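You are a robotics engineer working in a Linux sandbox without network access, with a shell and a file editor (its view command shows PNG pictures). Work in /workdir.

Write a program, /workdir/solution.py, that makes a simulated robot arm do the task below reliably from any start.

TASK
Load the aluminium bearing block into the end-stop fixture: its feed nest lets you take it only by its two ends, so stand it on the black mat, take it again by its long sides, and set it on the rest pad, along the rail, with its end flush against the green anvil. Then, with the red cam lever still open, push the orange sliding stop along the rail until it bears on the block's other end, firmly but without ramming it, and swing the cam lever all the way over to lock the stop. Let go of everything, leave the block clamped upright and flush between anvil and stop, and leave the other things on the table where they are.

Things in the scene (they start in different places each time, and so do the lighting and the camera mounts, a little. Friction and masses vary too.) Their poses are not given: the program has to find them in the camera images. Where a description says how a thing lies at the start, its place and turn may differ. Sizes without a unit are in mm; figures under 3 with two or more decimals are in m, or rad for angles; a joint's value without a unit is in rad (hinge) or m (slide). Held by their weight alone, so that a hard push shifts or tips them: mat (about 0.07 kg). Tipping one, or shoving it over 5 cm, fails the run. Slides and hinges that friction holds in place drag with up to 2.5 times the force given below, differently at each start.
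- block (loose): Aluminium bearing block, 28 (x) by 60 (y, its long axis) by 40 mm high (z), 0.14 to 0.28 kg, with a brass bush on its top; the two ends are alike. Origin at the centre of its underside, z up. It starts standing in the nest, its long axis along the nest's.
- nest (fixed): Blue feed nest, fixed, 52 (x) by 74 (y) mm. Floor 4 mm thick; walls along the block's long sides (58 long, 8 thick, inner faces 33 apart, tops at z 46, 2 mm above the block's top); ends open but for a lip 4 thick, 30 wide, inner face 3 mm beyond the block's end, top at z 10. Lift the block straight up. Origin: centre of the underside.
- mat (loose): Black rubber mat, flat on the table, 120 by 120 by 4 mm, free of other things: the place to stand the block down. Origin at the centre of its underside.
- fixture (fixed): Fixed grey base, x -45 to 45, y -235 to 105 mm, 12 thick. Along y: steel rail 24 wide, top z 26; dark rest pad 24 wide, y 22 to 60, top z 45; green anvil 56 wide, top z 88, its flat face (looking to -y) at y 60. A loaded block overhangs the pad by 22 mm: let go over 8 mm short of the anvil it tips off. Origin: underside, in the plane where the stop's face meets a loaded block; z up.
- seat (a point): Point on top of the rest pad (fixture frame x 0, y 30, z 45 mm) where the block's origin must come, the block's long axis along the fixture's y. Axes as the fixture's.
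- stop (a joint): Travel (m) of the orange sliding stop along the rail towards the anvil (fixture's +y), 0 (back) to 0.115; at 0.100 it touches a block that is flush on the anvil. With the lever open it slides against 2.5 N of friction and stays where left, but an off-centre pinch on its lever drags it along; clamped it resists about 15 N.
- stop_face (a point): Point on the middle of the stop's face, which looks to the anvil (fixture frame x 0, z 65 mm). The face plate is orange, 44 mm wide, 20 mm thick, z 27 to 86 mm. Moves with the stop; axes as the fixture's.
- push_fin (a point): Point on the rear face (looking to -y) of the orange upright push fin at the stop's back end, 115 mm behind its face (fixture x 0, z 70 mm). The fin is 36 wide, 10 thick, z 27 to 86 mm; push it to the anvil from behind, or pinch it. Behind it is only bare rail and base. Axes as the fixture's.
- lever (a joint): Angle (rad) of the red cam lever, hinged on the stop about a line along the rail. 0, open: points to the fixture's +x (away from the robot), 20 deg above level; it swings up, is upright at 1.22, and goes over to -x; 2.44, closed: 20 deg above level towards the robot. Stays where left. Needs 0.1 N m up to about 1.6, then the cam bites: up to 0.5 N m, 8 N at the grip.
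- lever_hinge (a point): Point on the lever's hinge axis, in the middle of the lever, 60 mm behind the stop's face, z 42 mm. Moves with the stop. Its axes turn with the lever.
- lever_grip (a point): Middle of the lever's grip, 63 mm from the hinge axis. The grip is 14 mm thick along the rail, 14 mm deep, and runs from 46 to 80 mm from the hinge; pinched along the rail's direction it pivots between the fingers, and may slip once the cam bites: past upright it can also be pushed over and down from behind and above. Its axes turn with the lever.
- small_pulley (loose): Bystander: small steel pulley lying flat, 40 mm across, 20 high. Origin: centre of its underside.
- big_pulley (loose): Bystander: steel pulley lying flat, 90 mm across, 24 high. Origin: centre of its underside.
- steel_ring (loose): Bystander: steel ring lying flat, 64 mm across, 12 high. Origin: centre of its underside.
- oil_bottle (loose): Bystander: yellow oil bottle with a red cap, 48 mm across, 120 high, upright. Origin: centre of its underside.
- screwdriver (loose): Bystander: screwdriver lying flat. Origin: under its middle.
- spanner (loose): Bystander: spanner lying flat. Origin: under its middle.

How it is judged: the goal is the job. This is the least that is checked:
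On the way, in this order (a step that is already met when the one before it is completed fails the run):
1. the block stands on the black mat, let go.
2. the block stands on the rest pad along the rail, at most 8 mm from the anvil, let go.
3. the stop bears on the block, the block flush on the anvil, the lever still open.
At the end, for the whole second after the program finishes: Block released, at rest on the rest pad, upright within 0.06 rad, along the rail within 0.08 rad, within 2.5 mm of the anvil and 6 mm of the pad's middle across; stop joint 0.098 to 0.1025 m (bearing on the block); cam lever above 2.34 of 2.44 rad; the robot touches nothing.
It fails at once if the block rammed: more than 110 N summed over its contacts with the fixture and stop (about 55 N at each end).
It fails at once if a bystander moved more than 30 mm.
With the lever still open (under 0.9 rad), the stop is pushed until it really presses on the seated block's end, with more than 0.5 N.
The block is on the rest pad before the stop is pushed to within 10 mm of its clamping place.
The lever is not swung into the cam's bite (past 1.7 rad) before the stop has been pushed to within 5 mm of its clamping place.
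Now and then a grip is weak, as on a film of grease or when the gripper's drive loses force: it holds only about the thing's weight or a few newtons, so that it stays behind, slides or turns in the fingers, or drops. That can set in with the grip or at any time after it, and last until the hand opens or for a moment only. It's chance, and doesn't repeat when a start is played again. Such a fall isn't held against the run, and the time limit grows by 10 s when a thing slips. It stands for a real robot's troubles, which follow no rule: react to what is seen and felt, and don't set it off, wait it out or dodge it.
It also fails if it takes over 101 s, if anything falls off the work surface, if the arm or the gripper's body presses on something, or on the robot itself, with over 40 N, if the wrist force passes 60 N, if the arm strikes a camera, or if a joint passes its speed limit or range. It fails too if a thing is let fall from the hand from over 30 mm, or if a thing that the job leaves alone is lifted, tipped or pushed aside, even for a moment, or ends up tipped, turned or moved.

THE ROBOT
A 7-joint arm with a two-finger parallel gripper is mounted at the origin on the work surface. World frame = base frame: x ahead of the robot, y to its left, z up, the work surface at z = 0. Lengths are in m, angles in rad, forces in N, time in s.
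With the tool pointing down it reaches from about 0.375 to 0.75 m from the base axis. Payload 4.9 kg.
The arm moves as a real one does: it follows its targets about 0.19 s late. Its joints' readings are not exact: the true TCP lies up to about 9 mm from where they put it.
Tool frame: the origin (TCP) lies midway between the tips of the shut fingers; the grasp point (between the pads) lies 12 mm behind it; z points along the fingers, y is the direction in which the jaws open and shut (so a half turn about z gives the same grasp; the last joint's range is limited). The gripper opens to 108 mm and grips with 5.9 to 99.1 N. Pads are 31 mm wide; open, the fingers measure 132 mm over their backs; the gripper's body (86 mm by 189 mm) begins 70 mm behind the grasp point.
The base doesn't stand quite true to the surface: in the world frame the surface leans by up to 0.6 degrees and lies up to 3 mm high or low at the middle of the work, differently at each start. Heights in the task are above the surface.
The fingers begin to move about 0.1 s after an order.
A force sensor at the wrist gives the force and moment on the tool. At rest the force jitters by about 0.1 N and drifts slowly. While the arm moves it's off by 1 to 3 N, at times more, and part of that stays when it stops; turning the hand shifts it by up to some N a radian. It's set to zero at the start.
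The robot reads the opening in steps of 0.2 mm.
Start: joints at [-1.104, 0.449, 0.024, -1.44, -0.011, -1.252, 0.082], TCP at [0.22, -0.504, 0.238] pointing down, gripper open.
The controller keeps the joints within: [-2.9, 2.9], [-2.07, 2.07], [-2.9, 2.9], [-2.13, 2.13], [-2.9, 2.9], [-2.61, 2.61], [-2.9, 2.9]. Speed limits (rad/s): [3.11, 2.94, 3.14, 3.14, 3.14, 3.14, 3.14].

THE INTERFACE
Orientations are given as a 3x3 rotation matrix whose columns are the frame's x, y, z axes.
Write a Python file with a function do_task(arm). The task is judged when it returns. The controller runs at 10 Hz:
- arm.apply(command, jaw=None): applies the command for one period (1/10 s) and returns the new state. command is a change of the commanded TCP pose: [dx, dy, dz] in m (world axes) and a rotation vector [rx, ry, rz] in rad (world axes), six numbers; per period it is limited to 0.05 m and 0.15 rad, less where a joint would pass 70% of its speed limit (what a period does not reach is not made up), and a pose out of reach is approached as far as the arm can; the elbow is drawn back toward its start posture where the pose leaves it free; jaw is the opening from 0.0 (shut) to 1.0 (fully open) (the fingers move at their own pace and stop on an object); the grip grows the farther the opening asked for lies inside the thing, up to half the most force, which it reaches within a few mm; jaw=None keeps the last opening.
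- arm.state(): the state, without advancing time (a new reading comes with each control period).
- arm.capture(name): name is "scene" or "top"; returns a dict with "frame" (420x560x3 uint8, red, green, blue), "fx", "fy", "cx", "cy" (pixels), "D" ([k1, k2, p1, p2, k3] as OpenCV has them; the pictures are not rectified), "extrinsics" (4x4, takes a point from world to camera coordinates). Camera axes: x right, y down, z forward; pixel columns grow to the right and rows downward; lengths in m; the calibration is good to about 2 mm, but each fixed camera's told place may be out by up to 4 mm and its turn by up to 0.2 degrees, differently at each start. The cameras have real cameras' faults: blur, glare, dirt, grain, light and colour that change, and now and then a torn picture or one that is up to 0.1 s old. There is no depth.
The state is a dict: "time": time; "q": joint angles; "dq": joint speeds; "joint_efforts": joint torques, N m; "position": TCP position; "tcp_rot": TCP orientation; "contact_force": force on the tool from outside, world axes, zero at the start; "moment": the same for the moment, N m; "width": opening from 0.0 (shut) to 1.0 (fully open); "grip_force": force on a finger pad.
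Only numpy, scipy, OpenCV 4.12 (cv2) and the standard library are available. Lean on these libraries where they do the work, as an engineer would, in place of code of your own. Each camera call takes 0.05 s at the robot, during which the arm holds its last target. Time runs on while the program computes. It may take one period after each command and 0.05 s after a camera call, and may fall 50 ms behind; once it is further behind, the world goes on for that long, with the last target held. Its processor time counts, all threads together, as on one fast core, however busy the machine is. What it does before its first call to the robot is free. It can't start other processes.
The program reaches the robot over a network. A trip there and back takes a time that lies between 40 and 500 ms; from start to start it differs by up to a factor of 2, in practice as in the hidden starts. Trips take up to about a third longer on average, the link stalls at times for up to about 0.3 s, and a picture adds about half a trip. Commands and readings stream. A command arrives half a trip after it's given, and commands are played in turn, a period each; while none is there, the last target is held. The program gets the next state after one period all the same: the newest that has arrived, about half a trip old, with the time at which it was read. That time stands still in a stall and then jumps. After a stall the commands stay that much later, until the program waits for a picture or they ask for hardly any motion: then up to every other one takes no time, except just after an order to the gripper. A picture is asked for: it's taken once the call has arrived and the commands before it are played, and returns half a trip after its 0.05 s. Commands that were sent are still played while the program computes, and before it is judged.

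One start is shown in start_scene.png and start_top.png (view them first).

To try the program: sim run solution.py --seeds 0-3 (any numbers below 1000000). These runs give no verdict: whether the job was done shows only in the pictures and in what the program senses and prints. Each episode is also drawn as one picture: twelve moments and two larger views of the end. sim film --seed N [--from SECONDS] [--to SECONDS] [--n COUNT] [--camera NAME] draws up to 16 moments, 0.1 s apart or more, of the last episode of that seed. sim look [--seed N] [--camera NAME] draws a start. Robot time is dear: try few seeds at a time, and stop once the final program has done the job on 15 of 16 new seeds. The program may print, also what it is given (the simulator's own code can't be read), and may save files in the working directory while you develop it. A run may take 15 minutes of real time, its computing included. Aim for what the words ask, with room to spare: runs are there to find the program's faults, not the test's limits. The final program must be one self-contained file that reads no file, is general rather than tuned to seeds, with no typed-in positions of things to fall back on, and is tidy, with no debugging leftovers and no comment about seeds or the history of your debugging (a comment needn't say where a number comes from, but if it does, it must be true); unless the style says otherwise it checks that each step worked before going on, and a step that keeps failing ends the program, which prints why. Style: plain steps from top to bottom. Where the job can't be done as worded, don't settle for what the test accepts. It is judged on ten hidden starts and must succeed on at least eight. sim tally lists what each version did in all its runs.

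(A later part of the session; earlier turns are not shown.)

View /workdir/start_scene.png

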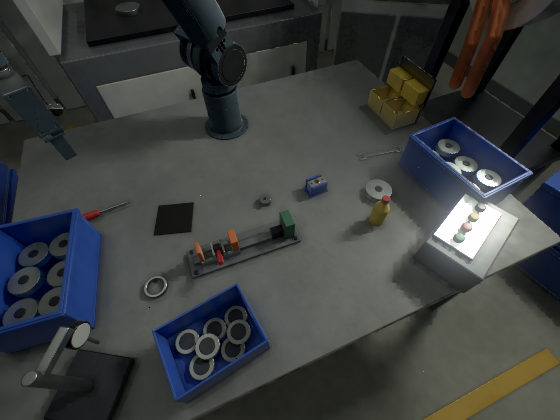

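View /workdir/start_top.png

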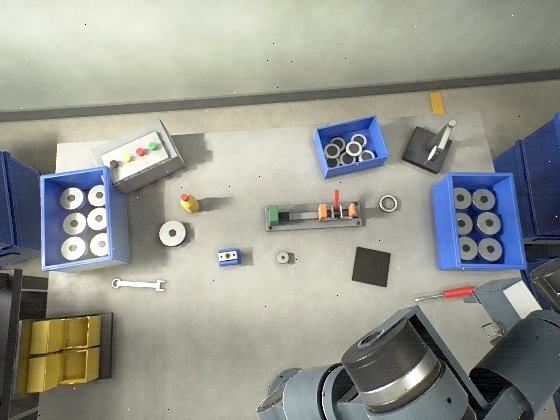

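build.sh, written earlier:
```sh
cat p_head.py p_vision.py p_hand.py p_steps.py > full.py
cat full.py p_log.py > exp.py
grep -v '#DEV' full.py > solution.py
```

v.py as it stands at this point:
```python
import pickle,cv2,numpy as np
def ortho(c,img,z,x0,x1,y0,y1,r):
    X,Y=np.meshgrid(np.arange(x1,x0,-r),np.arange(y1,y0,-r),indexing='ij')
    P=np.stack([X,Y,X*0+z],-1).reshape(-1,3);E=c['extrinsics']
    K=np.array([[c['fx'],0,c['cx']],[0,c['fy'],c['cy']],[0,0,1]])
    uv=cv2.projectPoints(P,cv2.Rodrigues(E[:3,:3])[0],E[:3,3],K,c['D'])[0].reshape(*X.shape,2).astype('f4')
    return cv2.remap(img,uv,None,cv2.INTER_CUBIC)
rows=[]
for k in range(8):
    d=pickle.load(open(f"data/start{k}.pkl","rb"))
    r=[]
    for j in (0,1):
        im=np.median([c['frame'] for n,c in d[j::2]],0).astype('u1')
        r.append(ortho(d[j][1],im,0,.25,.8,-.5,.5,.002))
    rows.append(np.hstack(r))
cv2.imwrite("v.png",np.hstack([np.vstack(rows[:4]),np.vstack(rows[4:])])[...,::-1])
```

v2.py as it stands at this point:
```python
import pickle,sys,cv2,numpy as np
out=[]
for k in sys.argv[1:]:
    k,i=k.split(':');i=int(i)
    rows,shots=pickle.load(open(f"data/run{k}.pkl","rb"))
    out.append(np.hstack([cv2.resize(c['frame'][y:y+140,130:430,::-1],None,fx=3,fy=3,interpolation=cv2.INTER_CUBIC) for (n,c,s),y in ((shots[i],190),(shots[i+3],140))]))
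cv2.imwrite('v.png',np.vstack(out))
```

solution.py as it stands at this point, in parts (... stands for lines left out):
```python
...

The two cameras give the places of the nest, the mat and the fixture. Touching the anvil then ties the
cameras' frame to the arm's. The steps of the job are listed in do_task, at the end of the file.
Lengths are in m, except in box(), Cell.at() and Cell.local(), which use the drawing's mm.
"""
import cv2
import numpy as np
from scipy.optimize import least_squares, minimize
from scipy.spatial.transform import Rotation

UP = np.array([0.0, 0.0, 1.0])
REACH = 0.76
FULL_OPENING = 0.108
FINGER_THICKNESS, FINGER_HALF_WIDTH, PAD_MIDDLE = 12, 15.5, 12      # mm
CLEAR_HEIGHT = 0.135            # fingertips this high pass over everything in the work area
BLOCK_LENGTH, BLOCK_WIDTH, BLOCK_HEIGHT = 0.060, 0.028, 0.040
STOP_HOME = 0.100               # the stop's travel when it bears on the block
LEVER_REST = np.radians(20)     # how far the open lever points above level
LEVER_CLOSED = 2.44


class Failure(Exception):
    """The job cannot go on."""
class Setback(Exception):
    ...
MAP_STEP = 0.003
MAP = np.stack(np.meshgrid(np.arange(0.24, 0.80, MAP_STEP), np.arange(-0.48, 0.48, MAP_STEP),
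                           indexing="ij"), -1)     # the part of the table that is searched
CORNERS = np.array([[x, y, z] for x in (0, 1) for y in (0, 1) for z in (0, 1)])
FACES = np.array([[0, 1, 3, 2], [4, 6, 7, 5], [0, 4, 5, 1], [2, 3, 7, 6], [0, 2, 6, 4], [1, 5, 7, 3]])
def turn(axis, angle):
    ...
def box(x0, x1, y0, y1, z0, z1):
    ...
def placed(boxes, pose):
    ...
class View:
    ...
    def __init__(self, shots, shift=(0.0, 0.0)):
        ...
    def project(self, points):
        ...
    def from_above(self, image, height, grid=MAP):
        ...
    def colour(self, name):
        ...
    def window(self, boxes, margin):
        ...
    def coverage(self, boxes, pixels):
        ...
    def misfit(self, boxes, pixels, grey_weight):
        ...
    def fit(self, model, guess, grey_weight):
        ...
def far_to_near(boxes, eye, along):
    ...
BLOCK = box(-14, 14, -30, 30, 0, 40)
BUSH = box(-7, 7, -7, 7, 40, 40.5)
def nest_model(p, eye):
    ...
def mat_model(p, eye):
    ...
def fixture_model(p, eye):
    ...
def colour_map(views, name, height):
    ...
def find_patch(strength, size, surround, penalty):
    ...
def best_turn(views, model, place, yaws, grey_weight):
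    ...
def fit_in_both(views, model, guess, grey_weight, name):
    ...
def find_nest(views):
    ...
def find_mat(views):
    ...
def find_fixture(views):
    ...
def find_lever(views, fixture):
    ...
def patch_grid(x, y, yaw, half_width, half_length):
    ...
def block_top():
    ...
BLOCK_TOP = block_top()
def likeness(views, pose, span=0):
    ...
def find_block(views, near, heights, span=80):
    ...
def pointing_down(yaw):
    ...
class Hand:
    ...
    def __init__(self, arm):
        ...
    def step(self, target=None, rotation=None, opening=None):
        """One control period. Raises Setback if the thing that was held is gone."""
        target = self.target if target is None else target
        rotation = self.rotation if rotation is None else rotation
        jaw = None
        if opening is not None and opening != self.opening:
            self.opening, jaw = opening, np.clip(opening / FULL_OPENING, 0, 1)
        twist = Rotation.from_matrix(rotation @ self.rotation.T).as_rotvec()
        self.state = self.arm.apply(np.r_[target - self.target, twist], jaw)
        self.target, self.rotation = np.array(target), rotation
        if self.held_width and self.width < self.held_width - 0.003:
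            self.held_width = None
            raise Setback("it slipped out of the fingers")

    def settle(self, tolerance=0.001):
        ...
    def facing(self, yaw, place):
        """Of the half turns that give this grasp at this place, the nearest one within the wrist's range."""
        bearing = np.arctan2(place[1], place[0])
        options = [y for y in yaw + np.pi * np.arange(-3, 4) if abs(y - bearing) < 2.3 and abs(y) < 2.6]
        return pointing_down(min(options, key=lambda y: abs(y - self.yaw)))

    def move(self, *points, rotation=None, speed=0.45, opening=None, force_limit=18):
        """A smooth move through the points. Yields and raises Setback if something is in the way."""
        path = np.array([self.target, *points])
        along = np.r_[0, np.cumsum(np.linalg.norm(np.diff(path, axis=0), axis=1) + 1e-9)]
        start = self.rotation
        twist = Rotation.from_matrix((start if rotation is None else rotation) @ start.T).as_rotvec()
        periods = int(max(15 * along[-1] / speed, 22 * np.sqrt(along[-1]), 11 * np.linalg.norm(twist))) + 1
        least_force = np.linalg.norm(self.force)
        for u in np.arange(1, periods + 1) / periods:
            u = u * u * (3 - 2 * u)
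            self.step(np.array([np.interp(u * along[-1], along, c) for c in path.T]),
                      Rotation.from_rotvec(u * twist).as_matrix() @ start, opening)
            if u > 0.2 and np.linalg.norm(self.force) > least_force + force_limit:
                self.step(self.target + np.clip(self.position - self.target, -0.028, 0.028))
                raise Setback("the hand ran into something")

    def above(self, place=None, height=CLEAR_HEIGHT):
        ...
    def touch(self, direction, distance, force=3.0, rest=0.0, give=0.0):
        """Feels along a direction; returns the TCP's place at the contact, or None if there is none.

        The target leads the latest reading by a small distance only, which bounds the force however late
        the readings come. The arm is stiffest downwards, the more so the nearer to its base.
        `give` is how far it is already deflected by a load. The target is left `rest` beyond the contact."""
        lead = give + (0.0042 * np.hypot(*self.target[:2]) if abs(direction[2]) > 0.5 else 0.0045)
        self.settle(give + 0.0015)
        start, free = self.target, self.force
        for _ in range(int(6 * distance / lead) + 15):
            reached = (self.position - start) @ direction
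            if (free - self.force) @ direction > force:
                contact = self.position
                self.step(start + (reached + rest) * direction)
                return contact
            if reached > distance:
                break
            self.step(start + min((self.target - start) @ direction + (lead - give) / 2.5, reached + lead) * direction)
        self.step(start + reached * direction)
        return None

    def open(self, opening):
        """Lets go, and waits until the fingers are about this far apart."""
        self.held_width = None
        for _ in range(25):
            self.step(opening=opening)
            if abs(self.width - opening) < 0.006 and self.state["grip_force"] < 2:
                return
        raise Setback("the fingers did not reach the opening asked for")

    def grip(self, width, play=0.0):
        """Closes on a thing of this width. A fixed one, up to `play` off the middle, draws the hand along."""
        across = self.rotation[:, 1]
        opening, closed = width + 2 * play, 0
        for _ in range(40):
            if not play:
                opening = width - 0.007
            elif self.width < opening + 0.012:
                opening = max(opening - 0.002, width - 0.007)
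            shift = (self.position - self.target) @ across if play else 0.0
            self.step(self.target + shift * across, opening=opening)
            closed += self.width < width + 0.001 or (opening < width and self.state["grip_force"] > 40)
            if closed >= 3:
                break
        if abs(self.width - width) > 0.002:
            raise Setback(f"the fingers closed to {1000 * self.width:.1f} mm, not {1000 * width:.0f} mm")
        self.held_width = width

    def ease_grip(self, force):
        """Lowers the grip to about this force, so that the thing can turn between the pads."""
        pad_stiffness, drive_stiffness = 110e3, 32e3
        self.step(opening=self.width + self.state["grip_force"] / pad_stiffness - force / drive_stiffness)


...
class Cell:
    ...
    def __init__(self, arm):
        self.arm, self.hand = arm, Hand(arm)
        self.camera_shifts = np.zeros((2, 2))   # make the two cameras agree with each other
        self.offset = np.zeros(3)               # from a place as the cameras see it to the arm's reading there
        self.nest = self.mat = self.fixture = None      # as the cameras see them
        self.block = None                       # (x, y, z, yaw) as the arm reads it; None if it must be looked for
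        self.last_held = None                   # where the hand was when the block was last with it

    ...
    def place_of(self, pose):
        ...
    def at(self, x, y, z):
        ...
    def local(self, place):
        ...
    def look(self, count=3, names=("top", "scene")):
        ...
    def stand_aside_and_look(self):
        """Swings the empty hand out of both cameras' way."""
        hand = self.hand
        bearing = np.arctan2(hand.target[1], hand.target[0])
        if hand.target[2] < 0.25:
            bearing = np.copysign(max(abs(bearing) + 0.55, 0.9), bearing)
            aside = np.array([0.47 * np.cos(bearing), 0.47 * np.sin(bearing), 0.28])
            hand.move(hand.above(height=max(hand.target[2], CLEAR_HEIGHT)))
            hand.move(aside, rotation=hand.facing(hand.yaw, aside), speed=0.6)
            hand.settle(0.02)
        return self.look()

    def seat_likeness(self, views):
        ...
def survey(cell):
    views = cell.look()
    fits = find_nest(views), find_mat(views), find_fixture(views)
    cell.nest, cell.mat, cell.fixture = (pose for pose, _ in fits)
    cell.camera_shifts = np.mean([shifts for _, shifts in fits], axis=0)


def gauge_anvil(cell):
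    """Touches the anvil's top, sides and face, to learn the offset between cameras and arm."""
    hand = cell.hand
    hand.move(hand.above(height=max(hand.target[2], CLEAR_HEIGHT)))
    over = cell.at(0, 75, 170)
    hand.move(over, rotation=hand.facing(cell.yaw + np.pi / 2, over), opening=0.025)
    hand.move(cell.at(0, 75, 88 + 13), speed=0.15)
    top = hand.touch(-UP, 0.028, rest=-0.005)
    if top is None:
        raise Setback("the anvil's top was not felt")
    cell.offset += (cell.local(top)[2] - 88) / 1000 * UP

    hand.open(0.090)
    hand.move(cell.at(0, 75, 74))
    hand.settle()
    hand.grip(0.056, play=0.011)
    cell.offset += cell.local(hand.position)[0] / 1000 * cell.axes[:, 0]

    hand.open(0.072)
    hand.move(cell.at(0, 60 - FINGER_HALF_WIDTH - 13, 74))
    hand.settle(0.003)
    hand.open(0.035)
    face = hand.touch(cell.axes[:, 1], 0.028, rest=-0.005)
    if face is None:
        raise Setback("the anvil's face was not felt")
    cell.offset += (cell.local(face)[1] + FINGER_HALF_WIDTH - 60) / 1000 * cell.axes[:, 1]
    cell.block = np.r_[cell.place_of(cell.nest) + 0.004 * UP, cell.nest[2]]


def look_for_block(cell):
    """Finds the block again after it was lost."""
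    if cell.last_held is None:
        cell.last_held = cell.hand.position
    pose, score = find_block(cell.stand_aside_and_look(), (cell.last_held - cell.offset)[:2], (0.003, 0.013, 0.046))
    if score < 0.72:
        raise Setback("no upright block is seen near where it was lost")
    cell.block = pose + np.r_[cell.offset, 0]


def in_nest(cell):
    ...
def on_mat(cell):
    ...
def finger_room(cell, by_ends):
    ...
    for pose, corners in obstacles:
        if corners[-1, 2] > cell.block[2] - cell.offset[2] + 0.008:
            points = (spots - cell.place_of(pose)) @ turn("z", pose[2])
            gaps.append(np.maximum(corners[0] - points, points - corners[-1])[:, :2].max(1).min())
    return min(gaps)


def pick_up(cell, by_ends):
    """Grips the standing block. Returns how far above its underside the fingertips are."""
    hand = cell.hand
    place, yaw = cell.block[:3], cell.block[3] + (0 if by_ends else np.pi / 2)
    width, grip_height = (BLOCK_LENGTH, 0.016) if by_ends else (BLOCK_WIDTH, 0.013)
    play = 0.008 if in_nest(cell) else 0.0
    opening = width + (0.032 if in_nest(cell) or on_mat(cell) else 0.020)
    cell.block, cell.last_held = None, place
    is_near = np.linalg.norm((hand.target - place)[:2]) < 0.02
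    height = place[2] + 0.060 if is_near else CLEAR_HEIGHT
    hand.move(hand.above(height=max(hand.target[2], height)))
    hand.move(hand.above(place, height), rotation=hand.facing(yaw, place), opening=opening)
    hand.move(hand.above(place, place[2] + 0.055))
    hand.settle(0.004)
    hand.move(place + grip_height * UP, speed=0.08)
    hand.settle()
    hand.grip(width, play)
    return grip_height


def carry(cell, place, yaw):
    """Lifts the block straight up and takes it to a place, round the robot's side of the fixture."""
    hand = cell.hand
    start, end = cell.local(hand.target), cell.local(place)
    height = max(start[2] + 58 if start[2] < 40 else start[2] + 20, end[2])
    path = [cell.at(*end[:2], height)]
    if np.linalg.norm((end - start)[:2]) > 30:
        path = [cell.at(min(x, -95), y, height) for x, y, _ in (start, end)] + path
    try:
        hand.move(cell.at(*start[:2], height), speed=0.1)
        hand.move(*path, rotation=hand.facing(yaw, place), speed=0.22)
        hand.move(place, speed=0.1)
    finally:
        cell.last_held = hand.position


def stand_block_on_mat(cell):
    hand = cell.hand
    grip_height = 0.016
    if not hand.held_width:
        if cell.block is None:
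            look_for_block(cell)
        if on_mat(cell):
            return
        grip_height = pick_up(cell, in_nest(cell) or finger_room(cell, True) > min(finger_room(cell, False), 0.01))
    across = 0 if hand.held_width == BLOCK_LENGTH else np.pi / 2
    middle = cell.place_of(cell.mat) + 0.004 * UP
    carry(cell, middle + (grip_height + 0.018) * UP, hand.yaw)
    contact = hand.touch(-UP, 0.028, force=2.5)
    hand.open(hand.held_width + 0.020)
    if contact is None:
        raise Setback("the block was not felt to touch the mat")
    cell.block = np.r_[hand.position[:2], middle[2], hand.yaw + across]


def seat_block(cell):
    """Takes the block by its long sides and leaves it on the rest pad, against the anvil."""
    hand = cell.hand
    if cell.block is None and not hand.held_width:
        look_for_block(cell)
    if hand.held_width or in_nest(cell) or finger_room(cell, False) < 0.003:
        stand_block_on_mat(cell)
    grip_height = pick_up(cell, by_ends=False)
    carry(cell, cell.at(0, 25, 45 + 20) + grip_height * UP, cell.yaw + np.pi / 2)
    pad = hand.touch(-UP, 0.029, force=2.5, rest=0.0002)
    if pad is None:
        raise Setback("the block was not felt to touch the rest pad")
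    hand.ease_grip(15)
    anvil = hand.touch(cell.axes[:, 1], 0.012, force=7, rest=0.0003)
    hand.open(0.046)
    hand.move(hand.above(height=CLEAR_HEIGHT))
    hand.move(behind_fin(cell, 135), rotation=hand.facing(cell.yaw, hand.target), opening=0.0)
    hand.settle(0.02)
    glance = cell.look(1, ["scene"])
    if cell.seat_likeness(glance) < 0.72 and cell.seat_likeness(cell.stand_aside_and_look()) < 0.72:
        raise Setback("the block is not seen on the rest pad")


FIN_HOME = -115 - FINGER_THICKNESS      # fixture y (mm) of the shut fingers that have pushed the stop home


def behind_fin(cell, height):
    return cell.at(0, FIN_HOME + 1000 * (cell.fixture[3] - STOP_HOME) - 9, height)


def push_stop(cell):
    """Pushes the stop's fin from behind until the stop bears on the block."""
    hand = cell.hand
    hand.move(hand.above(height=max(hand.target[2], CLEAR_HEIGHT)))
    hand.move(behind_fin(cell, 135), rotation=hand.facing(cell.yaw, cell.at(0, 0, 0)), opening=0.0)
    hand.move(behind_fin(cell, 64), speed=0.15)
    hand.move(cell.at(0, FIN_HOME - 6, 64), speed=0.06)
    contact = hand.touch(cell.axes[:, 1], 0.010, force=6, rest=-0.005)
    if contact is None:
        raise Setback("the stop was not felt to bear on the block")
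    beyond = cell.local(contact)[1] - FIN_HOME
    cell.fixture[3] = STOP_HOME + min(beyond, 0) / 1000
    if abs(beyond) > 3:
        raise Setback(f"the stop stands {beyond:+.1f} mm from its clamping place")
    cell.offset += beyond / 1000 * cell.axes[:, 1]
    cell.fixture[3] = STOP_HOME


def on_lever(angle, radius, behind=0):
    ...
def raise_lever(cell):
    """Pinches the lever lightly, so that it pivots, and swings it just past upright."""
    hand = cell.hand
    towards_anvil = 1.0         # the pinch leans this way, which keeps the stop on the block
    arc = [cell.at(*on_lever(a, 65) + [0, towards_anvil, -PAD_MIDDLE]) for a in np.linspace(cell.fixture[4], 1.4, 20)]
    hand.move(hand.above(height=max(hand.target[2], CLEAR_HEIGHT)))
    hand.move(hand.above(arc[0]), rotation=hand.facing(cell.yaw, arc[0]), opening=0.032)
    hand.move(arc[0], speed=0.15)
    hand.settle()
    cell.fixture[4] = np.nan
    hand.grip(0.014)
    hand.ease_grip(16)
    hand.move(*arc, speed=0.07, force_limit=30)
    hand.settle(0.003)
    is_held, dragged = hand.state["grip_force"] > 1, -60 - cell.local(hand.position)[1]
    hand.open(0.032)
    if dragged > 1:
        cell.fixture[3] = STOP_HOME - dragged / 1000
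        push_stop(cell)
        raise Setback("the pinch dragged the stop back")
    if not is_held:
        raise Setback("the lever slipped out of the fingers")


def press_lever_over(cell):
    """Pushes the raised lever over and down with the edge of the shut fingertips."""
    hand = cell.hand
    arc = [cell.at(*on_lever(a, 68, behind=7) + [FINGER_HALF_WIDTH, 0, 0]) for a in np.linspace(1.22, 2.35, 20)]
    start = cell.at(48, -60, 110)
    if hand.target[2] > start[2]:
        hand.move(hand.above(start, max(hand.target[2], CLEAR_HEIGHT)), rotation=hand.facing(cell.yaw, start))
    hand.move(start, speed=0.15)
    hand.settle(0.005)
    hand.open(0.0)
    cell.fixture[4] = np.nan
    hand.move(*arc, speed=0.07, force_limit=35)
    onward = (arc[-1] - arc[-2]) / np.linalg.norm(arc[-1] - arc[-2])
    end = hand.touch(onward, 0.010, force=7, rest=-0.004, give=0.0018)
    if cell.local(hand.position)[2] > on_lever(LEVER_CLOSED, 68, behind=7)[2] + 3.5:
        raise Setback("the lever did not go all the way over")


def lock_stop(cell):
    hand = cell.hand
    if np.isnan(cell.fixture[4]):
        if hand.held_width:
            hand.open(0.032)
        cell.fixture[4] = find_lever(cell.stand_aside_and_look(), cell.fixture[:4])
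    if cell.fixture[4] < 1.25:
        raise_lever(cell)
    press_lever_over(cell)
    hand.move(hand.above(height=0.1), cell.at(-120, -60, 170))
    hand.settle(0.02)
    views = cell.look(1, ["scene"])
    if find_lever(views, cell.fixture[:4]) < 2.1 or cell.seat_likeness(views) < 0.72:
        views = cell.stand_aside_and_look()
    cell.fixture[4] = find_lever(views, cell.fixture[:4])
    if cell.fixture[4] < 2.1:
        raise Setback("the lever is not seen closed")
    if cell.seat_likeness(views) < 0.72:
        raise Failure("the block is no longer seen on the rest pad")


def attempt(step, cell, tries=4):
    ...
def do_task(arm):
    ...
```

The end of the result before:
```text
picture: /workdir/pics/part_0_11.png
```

```bash
cd /workdir; cat > p_hand.py <<'E'


# ------------------------------------------------------------------ moving

def bearing_of(place):
    return np.arctan2(place[1], place[0])


class Hand:
    """The gripper, pointing down. At yaw 0 its jaws close along the world's y axis."""

    def __init__(self, arm):
        self.arm = arm
        self.state = arm.state()
        self.target, self.rotation = self.position.copy(), self.state["tcp_rot"].copy()
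        self.yaw = bearing_of(self.rotation[:, 0])
        self.opening = None
        self.held_width = None

    position = property(lambda self: self.state["position"])
    force = property(lambda self: self.state["contact_force"])
    width = property(lambda self: self.state["width"] * FULL_OPENING)
    grip_force = property(lambda self: self.state["grip_force"])

    def step(self, target=None, yaw=None, opening=None):
        """One control period. Raises Setback if the thing that was held is gone."""
        target = self.target if target is None else np.array(target)
        self.yaw = self.yaw if yaw is None else yaw
        rotation = turn("z", self.yaw) @ np.diag([1.0, -1.0, -1.0])
        twist = Rotation.from_matrix(rotation @ self.rotation.T).as_rotvec()
        jaw = None
        if opening is not None and opening != self.opening:
            self.opening, jaw = opening, np.clip(opening / FULL_OPENING, 0, 1)
        self.state = self.arm.apply(np.r_[target - self.target, twist], jaw)
        self.target, self.rotation = target, rotation
        if self.held_width and self.width < self.held_width - 0.003:
            self.held_width = None
            raise Setback("it slipped out of the fingers")

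    def settle(self, tolerance=0.001):
        """Waits for the arm to catch up with its target. What the controller left out of a move is asked again."""
        for _ in range(12):
            self.step()
            shortfall, joint_speed = np.linalg.norm(self.position - self.target), abs(self.state["dq"]).max()
            if shortfall < tolerance and joint_speed < 50 * tolerance:
                return
        if shortfall > 0.002 and joint_speed < 0.02 and np.linalg.norm(self.force) < 5:
            print("resync", shortfall)  #DEV
            target = self.target
            self.target, self.rotation = self.position, self.state["tcp_rot"]
            self.move(target, speed=0.05)

    def facing(self, yaw, place):
        """Of the half turns that give this grasp at this place, the nearest one within the wrist's range."""
        options = [y for y in yaw + np.pi * np.arange(-3, 4) if abs(y - bearing_of(place)) < 2.2]
        return min(options, key=lambda y: abs(y - self.yaw))

    def move(self, *points, yaw=None, speed=0.4, opening=None, force_limit=18):
        """Moves through the points, speeding up and slowing down evenly. Gives way to what it runs into."""
        path = np.array([self.target, *points])
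        along = np.r_[0, np.cumsum(np.linalg.norm(np.diff(path, axis=0), axis=1) + 1e-9)]
        yaws = self.yaw, self.yaw if yaw is None else yaw
        periods = np.arange(1, max(10 * along[-1] / speed + 3, 20 * np.sqrt(along[-1]), 8 * np.ptp(yaws) + 2))
        pace = np.minimum(np.minimum(periods, periods[::-1]), 4)
        least_radius = min(INNER_REACH, *np.hypot(*path[[0, -1], :2].T))
        force_limit += np.linalg.norm(self.force)
        for count, share in enumerate(np.cumsum(pace) / pace.sum()):
            point = np.array([np.interp(share * along[-1], along, c) for c in path.T])
            point[:2] *= max(1.0, least_radius / np.hypot(*point[:2]))
            self.step(point, np.interp(share, (0, 1), yaws), opening)
            if count > 3 and np.linalg.norm(self.force) > force_limit:
                self.step(self.target + np.clip(self.position - self.target, -0.028, 0.028))
                raise Setback("the hand ran into something")

    def above(self, place, height=CLEAR_HEIGHT):
        return np.r_[place[:2], height]

    def rise(self, height=CLEAR_HEIGHT, **how):
        if self.target[2] < height - 0.005:
            self.move(self.above(self.target, height), **how)

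    def touch(self, direction, distance, force=3.0, rest=0.0, give=0.0):
        """Feels along a direction; returns the TCP's place at the contact, or None if there is none.

        The target leads the latest reading by a small distance only, which bounds the force however late
        the readings come. The arm is stiffest downwards, the more so the nearer to its base.
        `give` is how far a load already deflects it. The target is left `rest` beyond the contact."""
        lead = 0.0044 * np.hypot(*self.target[:2]) if abs(direction[2]) > 0.5 else 0.0045
        self.settle(give + 0.002)
        start, free = self.target, self.force
        for _ in range(int(6 * distance / lead) + 15):
            reached = (self.position - start) @ direction
            if (free - self.force) @ direction > force:
                contact = self.position
                self.step(start + (reached + rest) * direction)
                return contact
            if reached > distance:
                break
            self.step(start + min((self.target - start) @ direction + lead / 2.5, reached + give + lead) * direction)
        self.step(start + reached * direction)
        return None

    def open(self, opening):
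        """Lets go, and waits until the fingers are about this far apart."""
        self.held_width = None
        for _ in range(25):
            self.step(opening=opening)
            if abs(self.width - opening) < 0.006 and self.grip_force < 2:
                return
        raise Setback("the fingers did not reach the opening asked for")

    def grip(self, width, play=0.0):
        """Closes on a thing of this width. A fixed one, up to `play` off the middle, draws the hand along."""
        across, wide = self.rotation[:, 1], self.opening
        opening, closed = width + 2 * play, 0
        for _ in range(40):
            if not play:
                opening = width - 0.007
            elif self.width < opening + 0.012:
                opening = max(opening - 0.002, width - 0.007)
            shift = (self.position - self.target) @ across if play else 0.0
            self.step(self.target + shift * across, opening=opening)
            closed += self.width < width + 0.001 or (opening < width and self.grip_force > 40)
            if closed >= 3:
                break
        found = self.width
        if abs(found - width) > 0.002:
            self.open(wide)
            raise Setback(f"the fingers closed to {1000 * found:.1f} mm, not {1000 * width:.0f} mm")
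        self.held_width = width

    def ease_grip(self, force):
        """Lowers the grip to about this force, so that the thing can turn between the pads."""
        pad_stiffness, drive_stiffness = 110e3, 32e3
        self.step(opening=self.width + self.grip_force / pad_stiffness - force / drive_stiffness)
E
cat >> p_vision.py <<'E'


def clutter_map(views, mat):
    """How near each place of MAP is to the outline of something other than the mat, from 0 to 1."""
    outlines = 0
    for v in views:
        grey = cv2.GaussianBlur(v.from_above(cv2.medianBlur(v.rgb.mean(2), 3), 0.012), (0, 0), 1)
        edges = cv2.morphologyEx(grey, cv2.MORPH_GRADIENT, np.ones((3, 3)))
        outlines = outlines + np.clip((edges - 2.5 * np.median(edges)) / 0.08, 0, 1) / len(views)
    outlines[abs((MAP - mat[:2]) @ turn("z", mat[2])[:2, :2]).max(2) < 0.082] = 0
    distance = MAP_STEP * cv2.distanceTransform((outlines < 0.6).astype(np.uint8), cv2.DIST_L2, 5)
    return np.interp(distance, (0.015, 0.055), (1, 0))
E
python3 - <<'E'
import re
s=open('p_steps.py').read()
s=s.replace("rotation=","yaw=")
s=s.replace("hand.move(hand.above(height=max(hand.target[2], CLEAR_HEIGHT)))","hand.rise()").replace("hand.move(hand.above(height=max(hand.target[2], height)))","hand.rise(height)").replace("hand.move(hand.above(height=CLEAR_HEIGHT))","hand.rise()")
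s=s.replace("hand.above(height=0.1)","hand.above(hand.target, 0.1)").replace('hand.state["grip_force"]','hand.grip_force')
a=s.index("        bearing = np.arctan2(hand.target");b=s.index("            hand.settle(0.02)\n        return")
s=s[:a]+'''        if hand.target[2] < 0.25:
            bearing = bearing_of(hand.target)
            swing = np.copysign(max(abs(bearing) + 0.55, 0.9), bearing) - bearing
            hand.rise()
            hand.move(turn("z", bearing + swing) @ [0.47, 0, 0.28], yaw=hand.yaw + swing, speed=0.5)
'''+s[b:]
s=s.replace("        self.block = None   ","        self.clutter = None\n        self.block = None   ")
s=s.replace('''for _, shifts in fits], axis=0)
''','''for _, shifts in fits], axis=0)
    cell.clutter = clutter_map(views, cell.mat)
''')
s=s.replace("if score < 0.72:\n        raise Setback(\"no upright","if score < 0.72 or pose[2] < -0.005:\n        raise Setback(\"no upright")
a=s.index("def pick_up");b=s.index("def seat_block")
s=s[:a]+'''def pick_up(cell, by_ends):
    """Grips the standing block, and grips it anew if the fingers are felt to have little force."""
    hand = cell.hand
    place, yaw = cell.block[:3], cell.block[3] + (0 if by_ends else np.pi / 2)
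    width = BLOCK_LENGTH if by_ends else BLOCK_WIDTH
    play = 0.008 if in_nest(cell) else 0.0
    opening = width + (0.032 if in_nest(cell) or on_mat(cell) else 0.020)
    cell.block, cell.last_held = None, place
    is_near = np.linalg.norm((hand.target - place)[:2]) < 0.02
    height = place[2] + 0.060 if is_near else CLEAR_HEIGHT
    hand.rise(height)
    hand.move(hand.above(place, height), yaw=hand.facing(yaw, place), opening=opening)
    hand.move(place + 0.060 * UP)
    hand.settle(0.004)
    hand.move(place + GRIP_HEIGHT * UP, speed=0.08)
    hand.settle()
    for _ in range(3):
        hand.grip(width, play)
        if hand.grip_force > 30:
            return
        print(f"The grip is weak ({hand.grip_force:.0f} N): gripping anew.")
        hand.open(width + 0.016)
    raise Setback("the grip stays weak")


def plan_route(cell, start, end):
    """Places from start to end, on the robot's side of the fixture and past as little clutter as may be."""
    def outside_fixture(place):
        x, y, z = cell.local(place)
        return cell.at(min(x, -100), y, z)

    def cost(route):
        cells = (route[:, :2] - cell.offset[:2] - MAP[0, 0]) / MAP_STEP
        clutter = map_coordinates(cell.clutter, cells.T, order=1, mode="nearest")
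        barred = (np.hypot(*route[:, :2].T) < INNER_REACH) | (cell.local(route)[:, 0] > -99)
        return np.linalg.norm(np.diff(route, axis=0), axis=1) @ (1 + 4 * clutter + 20 * barred)[1:]

    first, last = outside_fixture(start), outside_fixture(end)
    aside = np.cross(UP, last - first) / (np.linalg.norm(last - first) + 1e-9)
    share = np.linspace(0, 1, 40)[:, None]
    bends = np.arange(-0.5, 0.51, 0.05) * np.linalg.norm(last - first)
    routes = [first + share * (last - first) + 3 * share * (1 - share) * ((1 - share) * a + share * b) * aside
              for a in bends for b in bends]
    return np.vstack([np.linspace(start, first, 8), min(routes, key=cost), np.linspace(last, end, 8)])


def carry(cell, place, yaw):
    """Lifts the block straight up and takes it to a place. It travels low, so that it lands upright if it slips."""
    hand = cell.hand
    start = hand.above(hand.target, place[2])
    route = plan_route(cell, start, place) if np.linalg.norm(place - start) > 0.03 else np.array([start, place])
    from_nest = np.linalg.norm((route - cell.place_of(cell.nest))[:, :2], axis=1)
    over_nest = np.interp(from_nest, (0.09, 0.12), (0.057, 0.029))
    over_fixture = np.interp(cell.local(route)[:, 0], (-120, -75), (0.029, 0.065))
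    route[:, 2] = cell.offset[2] + GRIP_HEIGHT + np.maximum(over_nest, over_fixture)
    route[0, 2] = max(route[0, 2], hand.target[2] + 0.008)
    try:
        hand.move(route[0], speed=0.09)
        hand.move(*route[1:], place, yaw=hand.facing(yaw, place), speed=0.16)
    finally:
        cell.last_held = hand.position


def stand_block_on_mat(cell):
    hand = cell.hand
    if not hand.held_width:
        if cell.block is None:
            look_for_block(cell)
        if on_mat(cell):
            return
        pick_up(cell, in_nest(cell) or finger_room(cell, False) < min(finger_room(cell, True), 0.003))
    across = 0 if hand.held_width == BLOCK_LENGTH else np.pi / 2
    middle = cell.place_of(cell.mat) + 0.004 * UP
    carry(cell, middle + (GRIP_HEIGHT + 0.023) * UP, hand.yaw)
    contact = hand.touch(-UP, 0.033, force=2.5)
    print("mat", None if contact is None else (contact - middle).round(4))  #DEV
    hand.open(hand.held_width + 0.020)
    if contact is None:
        raise Setback("the block was not felt to touch the mat")
    cell.block = np.r_[hand.position[:2], middle[2], hand.yaw + across]


'''+s[b:]
s=s.replace("grip_height = pick_up(cell, by_ends=False)","pick_up(cell, by_ends=False)").replace("+ grip_height * UP","+ GRIP_HEIGHT * UP")
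s=s.replace("64), speed=0.06)","64), speed=0.05)").replace("speed=0.07, force_limit=30","speed=0.05, force_limit=30").replace("speed=0.07, force_limit=35","speed=0.055, force_limit=35")
open('p_steps.py','w').write(s)
s=open('p_head.py').read().replace("from scipy.optimize","from scipy.ndimage import map_coordinates\nfrom scipy.optimize").replace("STOP_HOME =","GRIP_HEIGHT = 0.014             # of the fingertips above the held block's underside\nSTOP_HOME =").replace("0.42, 0.76","0.405, 0.76");open('p_head.py','w').write(s)
E
sh build.sh; cat > tr.py <<'E'
import pickle,time
exec(open('solution.py').read())
ims=[]
sets=[pickle.load(open(f"data/start{k}.pkl","rb")) for k in range(8)]+[[s[:2] for s in pickle.load(open(f"data/run{k}.pkl","rb"))[1][:6]] for k in (5,6,7,11,12,13,14)]
for d in sets:
    class A:
        def state(s): return dict(position=np.zeros(3),tcp_rot=np.eye(3))
        def capture(s,n,q={k:[c for n,c in d if n==k] for k in("top","scene")}): return q[n].pop()
    c=Cell(A());survey(c);t=time.process_time()
    v=View([x for n,x in d if n=="top"]);im=np.clip(v.from_above(v.rgb,.01)*150,0,255);im[...,0]+=60*c.clutter
    im=cv2.resize(np.clip(im,0,255).astype('u1'),None,fx=2,fy=2)
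    for a,b,col in ((c.place_of(c.nest),c.place_of(c.mat),(0,255,0)),(c.place_of(c.mat),c.at(0,25,0),(255,255,0))):
        r=plan_route(c,a,b);cv2.polylines(im,[((r[:,:2]-MAP[0,0])/MAP_STEP*2)[:,::-1].astype('i4')],False,col,2)
    ims.append(im[::-1,::-1])
print(time.process_time()-t)
cv2.imwrite('v.png',np.vstack([np.hstack(ims[i:i+3]) for i in range(0,15,3)])[...,::-1])
E
python3 tr.py
```

View /workdir/v.png

```text
0.0691403079999997
```

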